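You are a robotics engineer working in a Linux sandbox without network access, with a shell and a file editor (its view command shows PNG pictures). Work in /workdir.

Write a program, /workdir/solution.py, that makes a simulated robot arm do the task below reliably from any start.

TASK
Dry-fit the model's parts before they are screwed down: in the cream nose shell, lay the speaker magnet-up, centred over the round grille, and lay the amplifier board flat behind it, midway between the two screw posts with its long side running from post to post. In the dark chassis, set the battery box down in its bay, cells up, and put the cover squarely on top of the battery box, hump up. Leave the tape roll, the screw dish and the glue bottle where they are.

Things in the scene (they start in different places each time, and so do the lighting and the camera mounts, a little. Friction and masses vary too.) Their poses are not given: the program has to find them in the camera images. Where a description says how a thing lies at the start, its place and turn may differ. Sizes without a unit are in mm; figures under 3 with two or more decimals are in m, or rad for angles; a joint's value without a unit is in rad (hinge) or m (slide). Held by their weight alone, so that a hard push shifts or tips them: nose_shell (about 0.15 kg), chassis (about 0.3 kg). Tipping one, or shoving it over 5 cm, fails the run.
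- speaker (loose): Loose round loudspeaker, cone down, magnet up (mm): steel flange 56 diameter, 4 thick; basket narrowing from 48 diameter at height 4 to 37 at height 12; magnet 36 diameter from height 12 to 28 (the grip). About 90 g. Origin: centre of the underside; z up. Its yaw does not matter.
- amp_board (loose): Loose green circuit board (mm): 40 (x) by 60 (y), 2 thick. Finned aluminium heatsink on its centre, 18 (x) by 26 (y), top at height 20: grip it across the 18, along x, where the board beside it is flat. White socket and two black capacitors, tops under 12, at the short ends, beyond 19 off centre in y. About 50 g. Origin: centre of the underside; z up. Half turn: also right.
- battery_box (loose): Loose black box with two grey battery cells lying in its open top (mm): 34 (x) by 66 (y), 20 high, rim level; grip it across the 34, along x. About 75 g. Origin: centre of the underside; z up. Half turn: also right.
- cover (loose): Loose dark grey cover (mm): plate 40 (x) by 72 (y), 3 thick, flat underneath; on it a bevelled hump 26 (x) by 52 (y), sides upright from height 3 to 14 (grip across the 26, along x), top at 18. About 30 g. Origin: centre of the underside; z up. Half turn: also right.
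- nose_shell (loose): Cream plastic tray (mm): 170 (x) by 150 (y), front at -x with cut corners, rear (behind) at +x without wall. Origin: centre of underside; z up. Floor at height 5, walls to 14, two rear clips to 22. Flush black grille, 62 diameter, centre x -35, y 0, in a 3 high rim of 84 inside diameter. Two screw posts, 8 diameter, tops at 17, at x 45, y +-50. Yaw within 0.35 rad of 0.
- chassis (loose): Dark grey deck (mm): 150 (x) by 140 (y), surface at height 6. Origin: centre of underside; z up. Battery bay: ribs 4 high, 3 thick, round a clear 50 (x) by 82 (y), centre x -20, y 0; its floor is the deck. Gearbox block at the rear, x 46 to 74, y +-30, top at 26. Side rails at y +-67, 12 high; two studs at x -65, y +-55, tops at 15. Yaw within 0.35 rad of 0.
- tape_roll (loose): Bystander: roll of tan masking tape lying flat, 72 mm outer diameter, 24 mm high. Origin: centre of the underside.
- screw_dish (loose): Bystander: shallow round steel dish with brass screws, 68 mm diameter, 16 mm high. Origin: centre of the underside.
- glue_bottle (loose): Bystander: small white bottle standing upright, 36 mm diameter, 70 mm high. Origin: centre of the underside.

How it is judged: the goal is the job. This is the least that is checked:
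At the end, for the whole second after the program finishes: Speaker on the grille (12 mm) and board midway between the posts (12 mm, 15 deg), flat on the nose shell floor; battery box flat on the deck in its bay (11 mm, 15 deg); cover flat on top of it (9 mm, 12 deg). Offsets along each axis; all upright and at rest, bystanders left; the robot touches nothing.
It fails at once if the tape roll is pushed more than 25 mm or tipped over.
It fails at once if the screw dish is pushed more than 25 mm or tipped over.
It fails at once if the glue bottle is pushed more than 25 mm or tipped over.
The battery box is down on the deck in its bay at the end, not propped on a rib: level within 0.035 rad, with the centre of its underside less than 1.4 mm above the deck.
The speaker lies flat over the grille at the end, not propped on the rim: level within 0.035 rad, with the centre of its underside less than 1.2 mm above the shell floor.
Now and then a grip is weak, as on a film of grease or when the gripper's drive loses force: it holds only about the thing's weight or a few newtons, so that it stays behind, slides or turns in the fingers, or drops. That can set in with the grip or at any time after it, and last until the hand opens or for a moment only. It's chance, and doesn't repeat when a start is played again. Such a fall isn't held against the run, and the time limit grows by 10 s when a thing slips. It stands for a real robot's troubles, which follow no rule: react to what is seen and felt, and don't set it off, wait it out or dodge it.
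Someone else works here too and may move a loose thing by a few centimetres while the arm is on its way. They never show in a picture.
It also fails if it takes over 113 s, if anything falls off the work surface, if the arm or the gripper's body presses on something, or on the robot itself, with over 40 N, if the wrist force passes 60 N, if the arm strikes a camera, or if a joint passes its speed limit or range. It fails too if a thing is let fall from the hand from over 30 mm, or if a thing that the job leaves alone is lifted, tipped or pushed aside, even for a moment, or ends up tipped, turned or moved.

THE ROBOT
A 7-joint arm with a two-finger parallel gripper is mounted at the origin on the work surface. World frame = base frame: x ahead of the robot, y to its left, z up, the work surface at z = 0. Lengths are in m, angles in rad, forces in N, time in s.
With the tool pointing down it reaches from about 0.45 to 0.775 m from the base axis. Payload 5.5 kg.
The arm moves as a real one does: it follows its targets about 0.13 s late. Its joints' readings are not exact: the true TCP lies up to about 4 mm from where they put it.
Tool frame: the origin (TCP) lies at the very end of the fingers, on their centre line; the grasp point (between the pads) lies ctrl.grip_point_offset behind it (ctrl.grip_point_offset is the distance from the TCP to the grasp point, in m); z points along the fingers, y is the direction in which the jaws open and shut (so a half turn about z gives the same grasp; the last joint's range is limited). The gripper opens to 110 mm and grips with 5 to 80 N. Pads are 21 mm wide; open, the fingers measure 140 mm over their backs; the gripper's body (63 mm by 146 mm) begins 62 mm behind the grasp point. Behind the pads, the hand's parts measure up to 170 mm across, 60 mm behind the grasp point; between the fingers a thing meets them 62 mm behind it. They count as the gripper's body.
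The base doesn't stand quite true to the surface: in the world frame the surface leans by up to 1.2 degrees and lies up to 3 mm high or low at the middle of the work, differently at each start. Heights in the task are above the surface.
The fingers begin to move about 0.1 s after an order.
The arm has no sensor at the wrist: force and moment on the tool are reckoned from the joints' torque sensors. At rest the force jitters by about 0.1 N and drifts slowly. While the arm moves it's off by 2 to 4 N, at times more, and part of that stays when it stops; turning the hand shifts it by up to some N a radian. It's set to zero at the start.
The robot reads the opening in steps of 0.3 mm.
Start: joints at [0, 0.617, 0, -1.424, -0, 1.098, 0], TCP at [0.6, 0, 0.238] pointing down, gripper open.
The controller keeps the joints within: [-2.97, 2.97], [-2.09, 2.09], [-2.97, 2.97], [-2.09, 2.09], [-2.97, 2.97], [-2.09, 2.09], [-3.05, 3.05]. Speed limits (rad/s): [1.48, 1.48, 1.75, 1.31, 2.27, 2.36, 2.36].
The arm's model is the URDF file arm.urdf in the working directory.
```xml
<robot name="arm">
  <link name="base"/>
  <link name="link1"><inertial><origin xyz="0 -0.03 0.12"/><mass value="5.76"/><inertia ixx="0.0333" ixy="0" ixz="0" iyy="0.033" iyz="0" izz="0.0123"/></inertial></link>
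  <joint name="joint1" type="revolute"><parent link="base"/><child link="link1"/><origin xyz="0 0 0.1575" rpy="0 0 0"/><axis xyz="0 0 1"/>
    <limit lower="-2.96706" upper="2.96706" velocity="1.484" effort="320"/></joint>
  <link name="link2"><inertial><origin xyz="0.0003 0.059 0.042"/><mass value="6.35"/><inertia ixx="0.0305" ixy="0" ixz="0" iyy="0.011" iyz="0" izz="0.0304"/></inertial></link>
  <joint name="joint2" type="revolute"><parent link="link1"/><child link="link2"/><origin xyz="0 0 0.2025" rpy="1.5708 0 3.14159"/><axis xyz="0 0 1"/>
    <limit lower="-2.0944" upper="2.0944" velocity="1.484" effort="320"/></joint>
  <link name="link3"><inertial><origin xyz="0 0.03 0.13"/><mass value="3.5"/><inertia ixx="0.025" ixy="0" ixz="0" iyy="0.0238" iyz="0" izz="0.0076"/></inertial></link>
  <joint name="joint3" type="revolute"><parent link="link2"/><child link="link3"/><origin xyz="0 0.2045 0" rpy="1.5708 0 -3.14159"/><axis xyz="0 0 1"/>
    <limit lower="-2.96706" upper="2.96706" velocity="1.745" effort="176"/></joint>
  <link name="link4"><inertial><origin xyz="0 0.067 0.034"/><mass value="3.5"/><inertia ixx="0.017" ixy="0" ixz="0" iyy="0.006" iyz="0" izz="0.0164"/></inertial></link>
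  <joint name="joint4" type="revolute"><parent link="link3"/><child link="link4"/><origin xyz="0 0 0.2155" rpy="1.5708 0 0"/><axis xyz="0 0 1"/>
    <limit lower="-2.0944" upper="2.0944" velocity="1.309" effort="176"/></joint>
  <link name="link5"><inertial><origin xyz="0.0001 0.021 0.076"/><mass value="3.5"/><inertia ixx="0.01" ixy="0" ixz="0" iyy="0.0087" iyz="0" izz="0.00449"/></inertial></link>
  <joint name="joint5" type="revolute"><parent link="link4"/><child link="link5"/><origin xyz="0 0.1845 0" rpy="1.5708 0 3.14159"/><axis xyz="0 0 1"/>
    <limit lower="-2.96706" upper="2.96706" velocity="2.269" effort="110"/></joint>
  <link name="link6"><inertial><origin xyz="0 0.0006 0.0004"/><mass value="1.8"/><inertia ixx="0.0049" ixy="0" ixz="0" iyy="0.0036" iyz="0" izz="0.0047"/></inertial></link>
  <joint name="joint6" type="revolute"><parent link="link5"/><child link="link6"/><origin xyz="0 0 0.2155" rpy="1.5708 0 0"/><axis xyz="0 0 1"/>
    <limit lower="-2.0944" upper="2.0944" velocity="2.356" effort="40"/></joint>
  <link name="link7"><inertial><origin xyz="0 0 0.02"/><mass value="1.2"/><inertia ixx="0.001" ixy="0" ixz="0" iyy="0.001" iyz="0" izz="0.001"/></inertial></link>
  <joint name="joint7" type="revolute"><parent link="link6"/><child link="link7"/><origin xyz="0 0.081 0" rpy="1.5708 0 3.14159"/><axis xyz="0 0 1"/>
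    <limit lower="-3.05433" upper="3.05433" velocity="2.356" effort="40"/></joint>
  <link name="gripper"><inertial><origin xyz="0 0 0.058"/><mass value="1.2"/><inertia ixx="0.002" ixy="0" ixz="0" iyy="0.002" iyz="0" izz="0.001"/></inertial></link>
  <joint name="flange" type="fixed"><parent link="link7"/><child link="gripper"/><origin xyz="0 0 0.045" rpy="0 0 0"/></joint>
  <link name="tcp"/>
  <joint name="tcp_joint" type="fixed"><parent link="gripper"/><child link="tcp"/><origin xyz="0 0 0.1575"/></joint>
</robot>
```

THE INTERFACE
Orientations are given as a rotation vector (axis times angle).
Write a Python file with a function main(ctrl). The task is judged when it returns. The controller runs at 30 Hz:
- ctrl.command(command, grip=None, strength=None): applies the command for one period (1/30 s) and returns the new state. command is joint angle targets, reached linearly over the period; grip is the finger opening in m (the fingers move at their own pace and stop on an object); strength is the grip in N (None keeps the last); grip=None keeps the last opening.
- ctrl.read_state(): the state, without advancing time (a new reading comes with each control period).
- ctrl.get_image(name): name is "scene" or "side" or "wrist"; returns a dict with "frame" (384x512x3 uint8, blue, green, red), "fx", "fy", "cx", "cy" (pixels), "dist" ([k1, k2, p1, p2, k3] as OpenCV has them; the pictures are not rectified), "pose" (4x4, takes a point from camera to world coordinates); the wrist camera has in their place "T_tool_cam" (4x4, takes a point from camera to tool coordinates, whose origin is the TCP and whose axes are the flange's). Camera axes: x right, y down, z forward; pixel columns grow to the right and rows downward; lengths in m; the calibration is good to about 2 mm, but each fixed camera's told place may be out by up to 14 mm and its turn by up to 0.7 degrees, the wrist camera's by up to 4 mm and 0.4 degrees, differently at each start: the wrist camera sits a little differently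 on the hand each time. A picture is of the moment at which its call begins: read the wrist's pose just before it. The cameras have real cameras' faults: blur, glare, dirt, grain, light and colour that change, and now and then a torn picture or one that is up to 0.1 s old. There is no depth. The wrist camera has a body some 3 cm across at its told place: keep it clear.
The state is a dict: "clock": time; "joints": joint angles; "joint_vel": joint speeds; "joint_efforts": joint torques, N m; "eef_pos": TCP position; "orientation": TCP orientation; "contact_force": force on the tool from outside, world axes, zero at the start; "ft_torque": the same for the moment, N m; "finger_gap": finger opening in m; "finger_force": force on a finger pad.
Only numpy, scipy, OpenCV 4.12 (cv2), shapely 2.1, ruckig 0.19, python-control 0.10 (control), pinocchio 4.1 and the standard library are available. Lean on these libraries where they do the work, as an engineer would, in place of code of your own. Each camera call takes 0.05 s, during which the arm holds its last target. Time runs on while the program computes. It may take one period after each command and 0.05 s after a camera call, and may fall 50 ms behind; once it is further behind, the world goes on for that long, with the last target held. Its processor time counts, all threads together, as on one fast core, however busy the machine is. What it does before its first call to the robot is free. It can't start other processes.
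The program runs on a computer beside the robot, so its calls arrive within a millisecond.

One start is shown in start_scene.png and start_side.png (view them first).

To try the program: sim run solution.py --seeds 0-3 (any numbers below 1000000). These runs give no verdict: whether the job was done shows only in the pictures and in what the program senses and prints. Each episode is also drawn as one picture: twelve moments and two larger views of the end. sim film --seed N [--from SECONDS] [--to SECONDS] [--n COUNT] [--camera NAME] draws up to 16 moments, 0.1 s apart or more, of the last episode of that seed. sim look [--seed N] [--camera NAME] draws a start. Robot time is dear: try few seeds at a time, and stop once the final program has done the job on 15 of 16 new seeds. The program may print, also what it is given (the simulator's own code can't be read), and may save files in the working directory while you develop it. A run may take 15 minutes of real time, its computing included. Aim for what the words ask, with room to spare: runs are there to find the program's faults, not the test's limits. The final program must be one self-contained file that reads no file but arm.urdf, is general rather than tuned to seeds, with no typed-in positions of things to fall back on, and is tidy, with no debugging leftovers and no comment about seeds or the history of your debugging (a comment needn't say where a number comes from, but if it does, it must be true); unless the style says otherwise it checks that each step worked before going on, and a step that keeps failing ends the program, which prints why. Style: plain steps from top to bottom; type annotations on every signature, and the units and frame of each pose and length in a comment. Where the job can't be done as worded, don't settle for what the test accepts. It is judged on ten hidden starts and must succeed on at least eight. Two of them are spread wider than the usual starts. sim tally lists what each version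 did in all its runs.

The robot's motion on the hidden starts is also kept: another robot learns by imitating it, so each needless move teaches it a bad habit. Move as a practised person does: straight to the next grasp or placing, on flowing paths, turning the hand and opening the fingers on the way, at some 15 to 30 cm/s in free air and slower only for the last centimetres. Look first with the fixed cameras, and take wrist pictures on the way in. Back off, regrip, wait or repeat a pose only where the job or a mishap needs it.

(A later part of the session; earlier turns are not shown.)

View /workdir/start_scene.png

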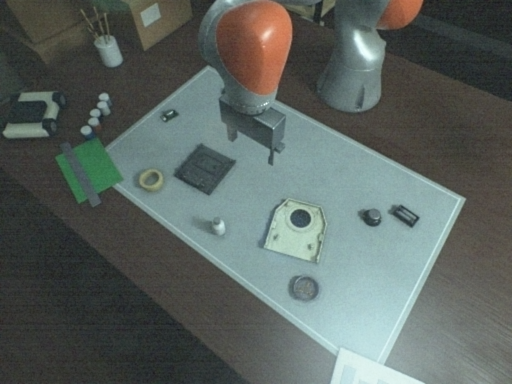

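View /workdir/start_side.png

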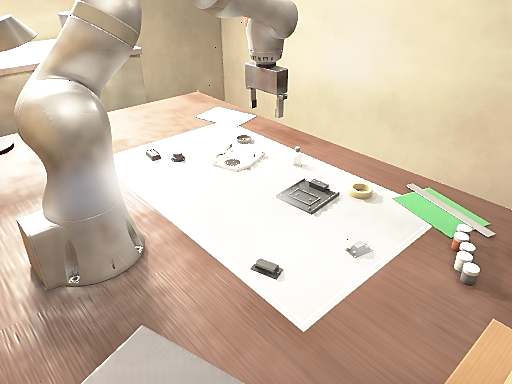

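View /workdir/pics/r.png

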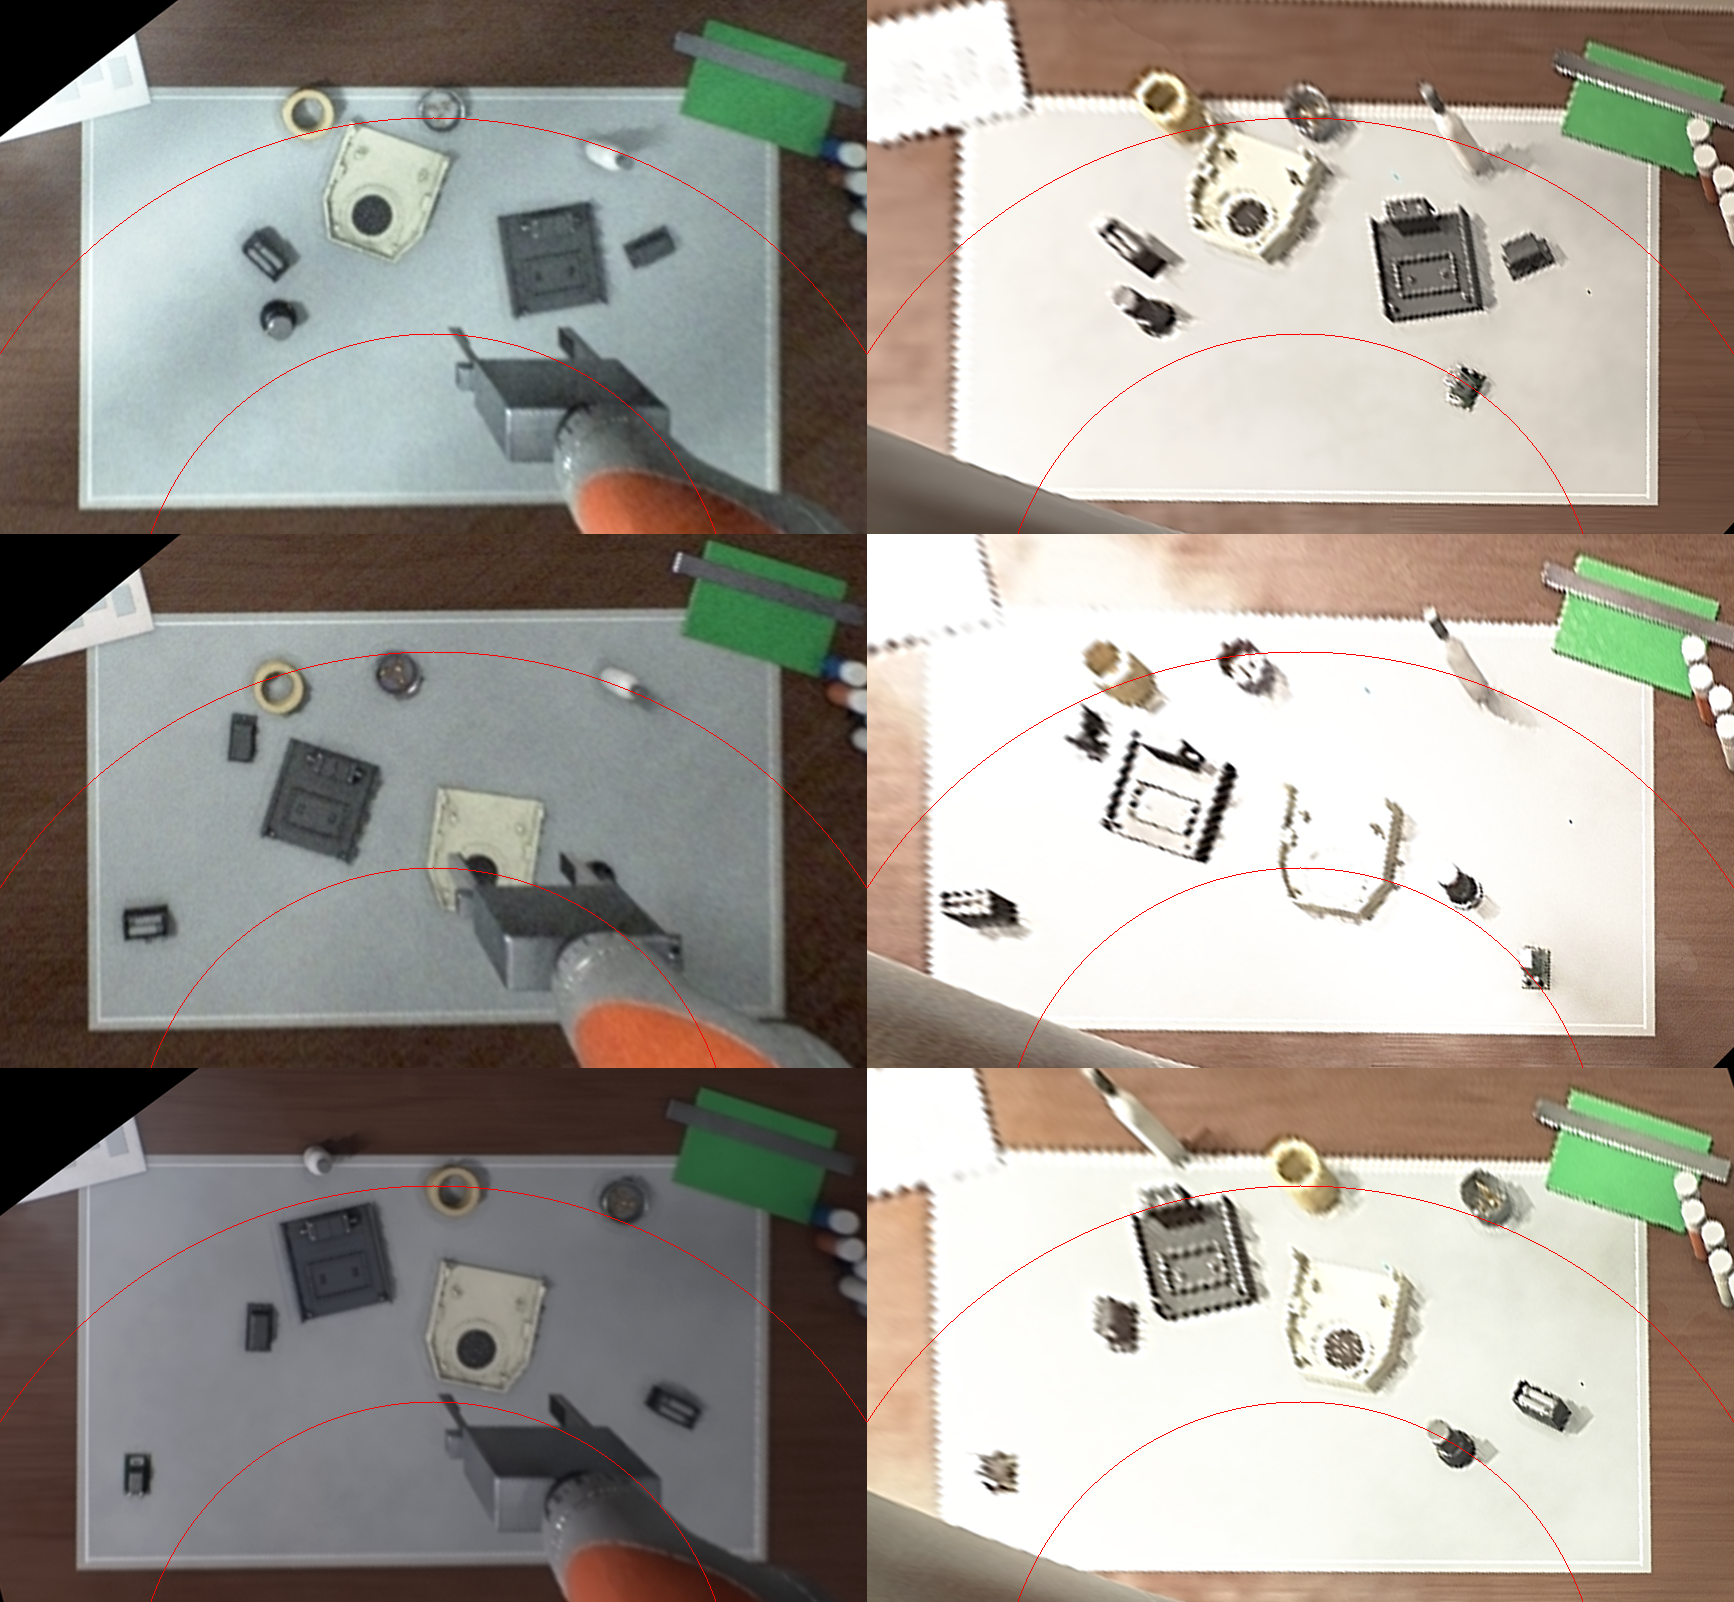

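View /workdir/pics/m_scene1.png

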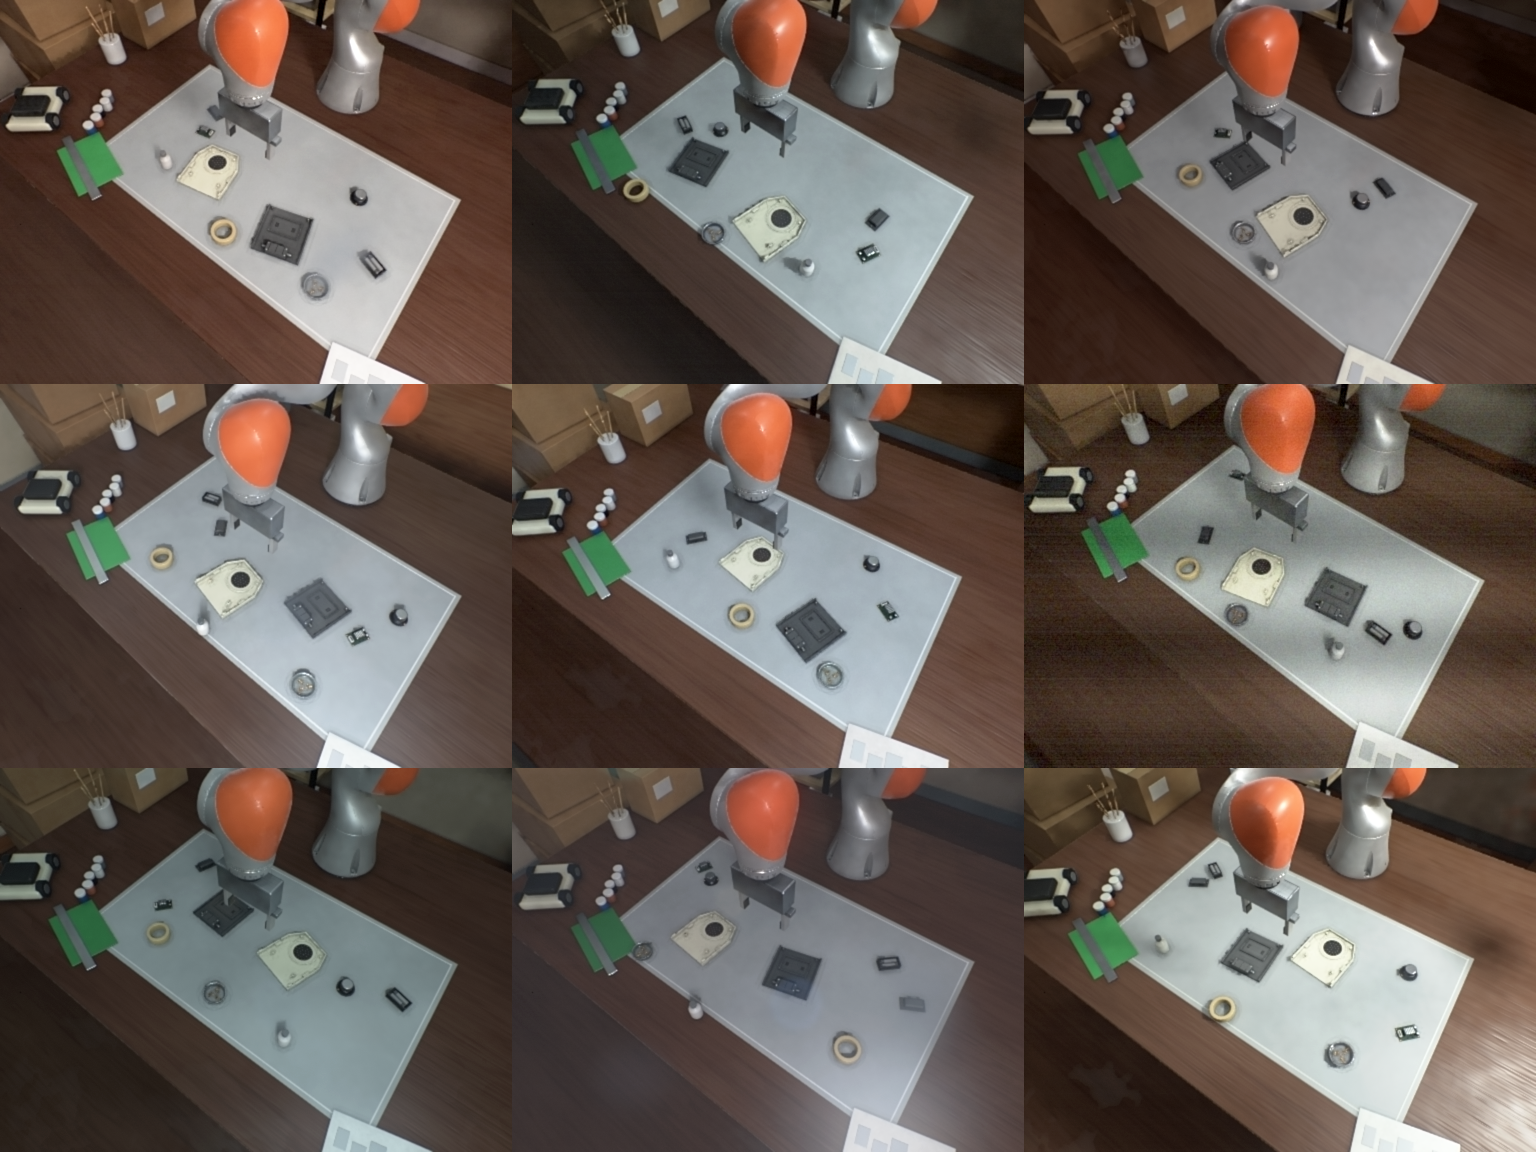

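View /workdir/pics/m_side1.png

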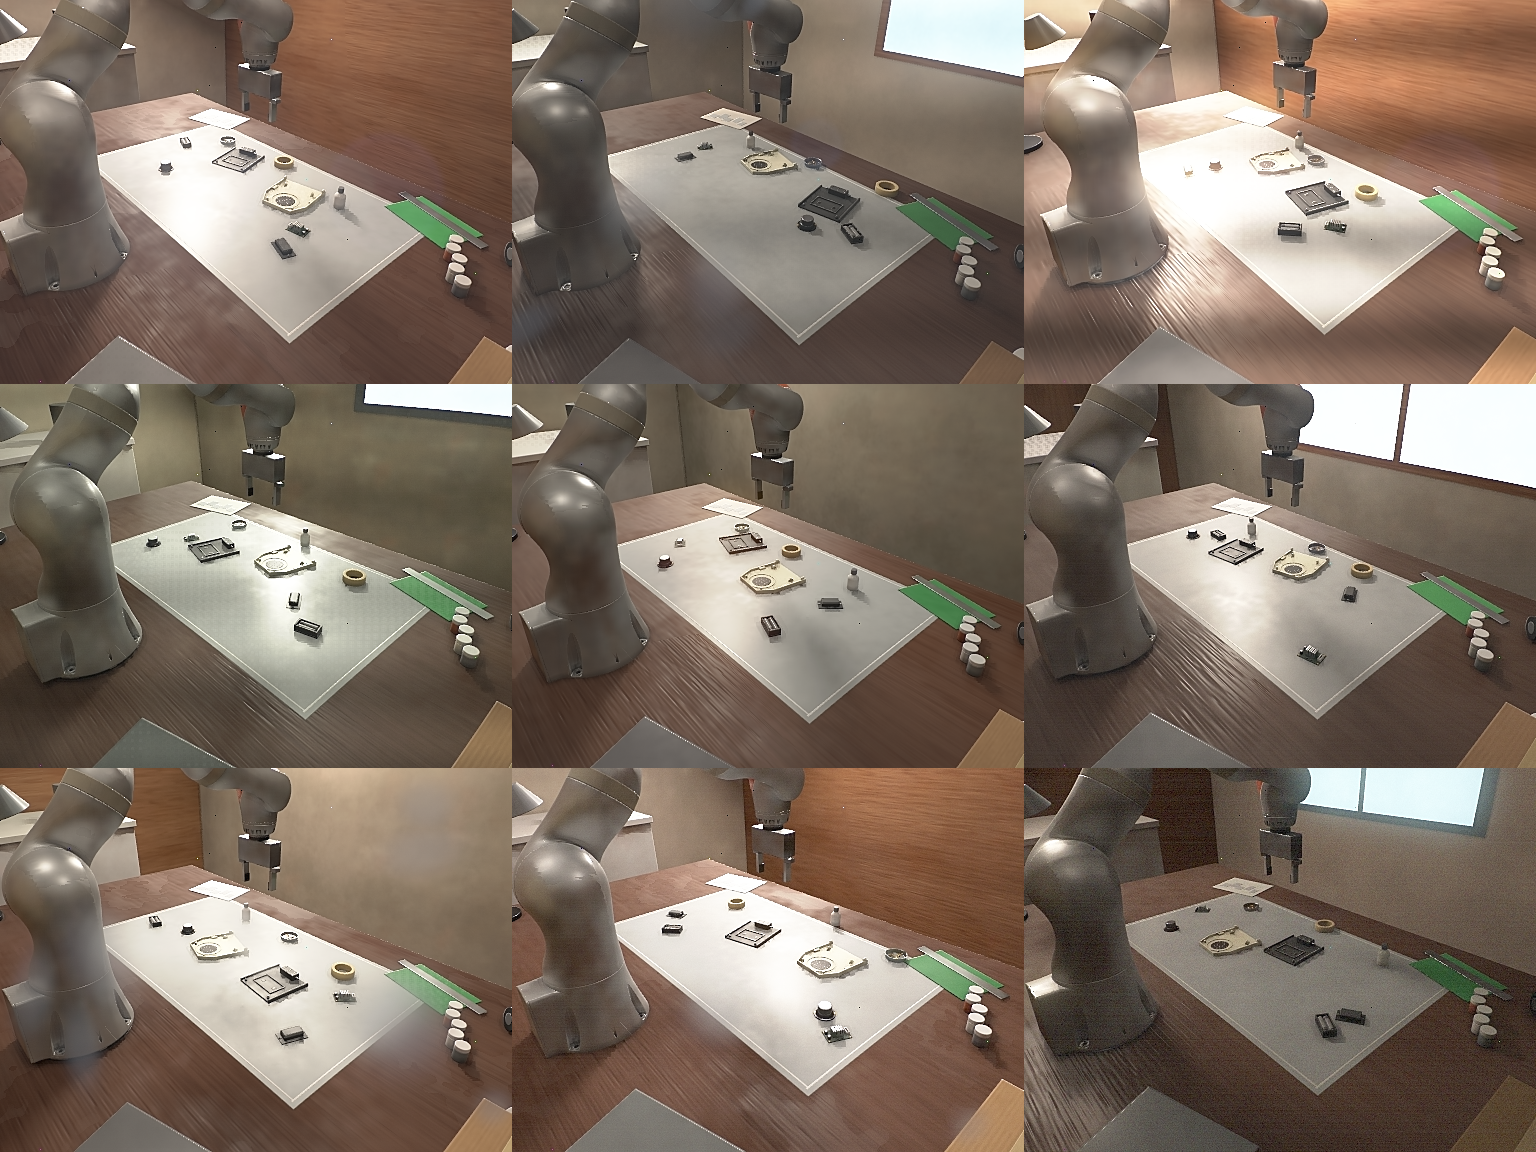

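```bash
cd /workdir; cat > dev/hover.py <<'E'
import pickle, time, numpy as np, pinocchio as pin
P={0:[(.665,.07,1.57),(.57,.248,.8),(.473,.233,0),(.56,-.178,-1.3),(.581,-.325,-.9),(.368,-.25,-.5)],
7:[(.66,.145,1.7),(.561,.26,1.57),(.342,.445,1.4),(.567,-.078,-1.57),(.38,-.232,-.5),(.443,-.36,-.5)],
5:[(.485,-.08,1.57),(.645,.285,1.57),(.365,.43,0.1),(.55,.167,-1.57),(.425,-.245,-1),(.3,-.355,-1.57)]}
def ik(r,th,z,yaw):
    dz=z+.2835-.36; d2=r*r+dz*dz
    q4=-np.arccos((d2-.42**2-.4**2)/(2*.42*.4))
    q2=np.arctan2(r,dz)-np.arctan2(.4*np.sin(-q4),.42+.4*np.cos(q4))
    return np.array([th,q2,0,q4,0,np.pi-q2+q4,th-yaw])
def main(ctrl):
    sc=ctrl.get_image('scene')
    seed=[s for s in P if np.allclose(pickle.load(open(f'/workdir/data/s{s}.pkl','rb'))['scene'][0]['pose'],sc['pose'])][0]
    log=[];tr=[];cur=np.array([.6,0,.2375,0])
    def pic(i):
        s=ctrl.read_state(); log.append((i,s,ctrl.get_image('wrist')))
    def go(g,T,i=None):
        nonlocal cur
        n=int(T*30)
        for k in range(1,n+1):
            u=k/n;u=u**3*(10-15*u+6*u*u); q=ik(*(cur+(g-cur)*u)); tr.append((q,ctrl.command(q,.075)))
            if i is not None and k%5==0: pic(i)
        cur=g
    for i,(x,y,a) in enumerate(P[seed]):
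        g=np.array([np.hypot(x,y),np.arctan2(y,x),.13,a])
        go(g,max(1,abs(g[3]-cur[3])*1.1,abs(g[1]-cur[1])*2)); go(g,.2); pic(i)
        go(g-[0,0,.075,0],.7,i); go(cur,.2); pic(i)
        if i in(1,2): log.append((-1,ctrl.read_state(),ctrl.get_image('scene')))
    pickle.dump((log,tr),open(f'/workdir/data/h{seed}.pkl','wb'))
    print(tr[-1])
E
sim run dev/hover.py --seeds 0; sim run dev/hover.py --seeds 7 | head -3;  sim run dev/hover.py --seeds 5 | head -3
cat > dev/m2.py <<'E'
import pickle,cv2,numpy as np
for s in (0,5,7):
    log,_=pickle.load(open(f'data/h{s}.pkl','rb'))
    ims=[[l for l in log if l[0]==i][-1][2]['frame'] for i in range(6)]+[[l for l in log if l[0]==1][2][2]['frame']]+[l[2]['frame'] for l in log if l[0]==-1]
    cv2.imwrite(f'pics/h{s}.png',np.vstack([np.hstack(ims[i:i+3]) for i in (0,3,6)]))
E
python3 dev/m2.py
```

View /workdir/pics/h0.png

View /workdir/pics/h5.png

View /workdir/pics/h7.png

```text
seed 0: ran (17.05 s)
  peaks (forces smoothed over 0.04 s; joint_speed as a share of its limit): {'wrist_N': 2.97, 'joint_speed': 1.0}
  printed:
    (array([-0.59673056,  0.65976784,  0.        , -1.99407854,  0.        ,
            0.48774627, -0.09673056]), {'clock': 15.7, 'joints': array([-5.96732122e-01,  6.59530122e-01,  5.77557006e-08, -1.99409560e+00,
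           -2.20842430e-06,  4.88046043e-01, -9.67310049e-02]), 'joint_vel': array([-8.70790046e-04,  3.87113149e-03,  1.19462036e-03,  2.03344513e-04,
           -4.32611889e-05, -4.12176427e-03,  4.31470909e-04]), 'joint_efforts': array([ -0.64238116, -50.04487681,  -0.8081055 ,  11.09293605,
            -0.26566997,   0.94637912,   0.13796582]), 'eef_pos': array([ 0.36798014, -0.24998767,  0.05510256]), 'orientation': array([-7.77222631e-01, -3.04385607e+00, -4.07522954e-05]), 'contact_force': array([ 2.63531565, -1.77371154, -0.54517377]), 'ft_torque': array([-0.29079645, -0.48585745,  0.14726376]), 'finger_force': 0.0, 'finger_gap': 0.074919})
seed 0 drawn, picture: /workdir/pics/film_21_0.png
1 run
seed 7: ran (19.15 s)
  peaks (forces smoothed over 0.04 s; joint_speed as a share of its limit): {'wrist_N': 3.81, 'joint_speed': 0.97}
  printed:
seed 5: ran (18.75 s)
  peaks (forces smoothed over 0.04 s; joint_speed as a share of its limit): {'wrist_N': 4.45, 'joint_speed': 0.97}
  printed:
```

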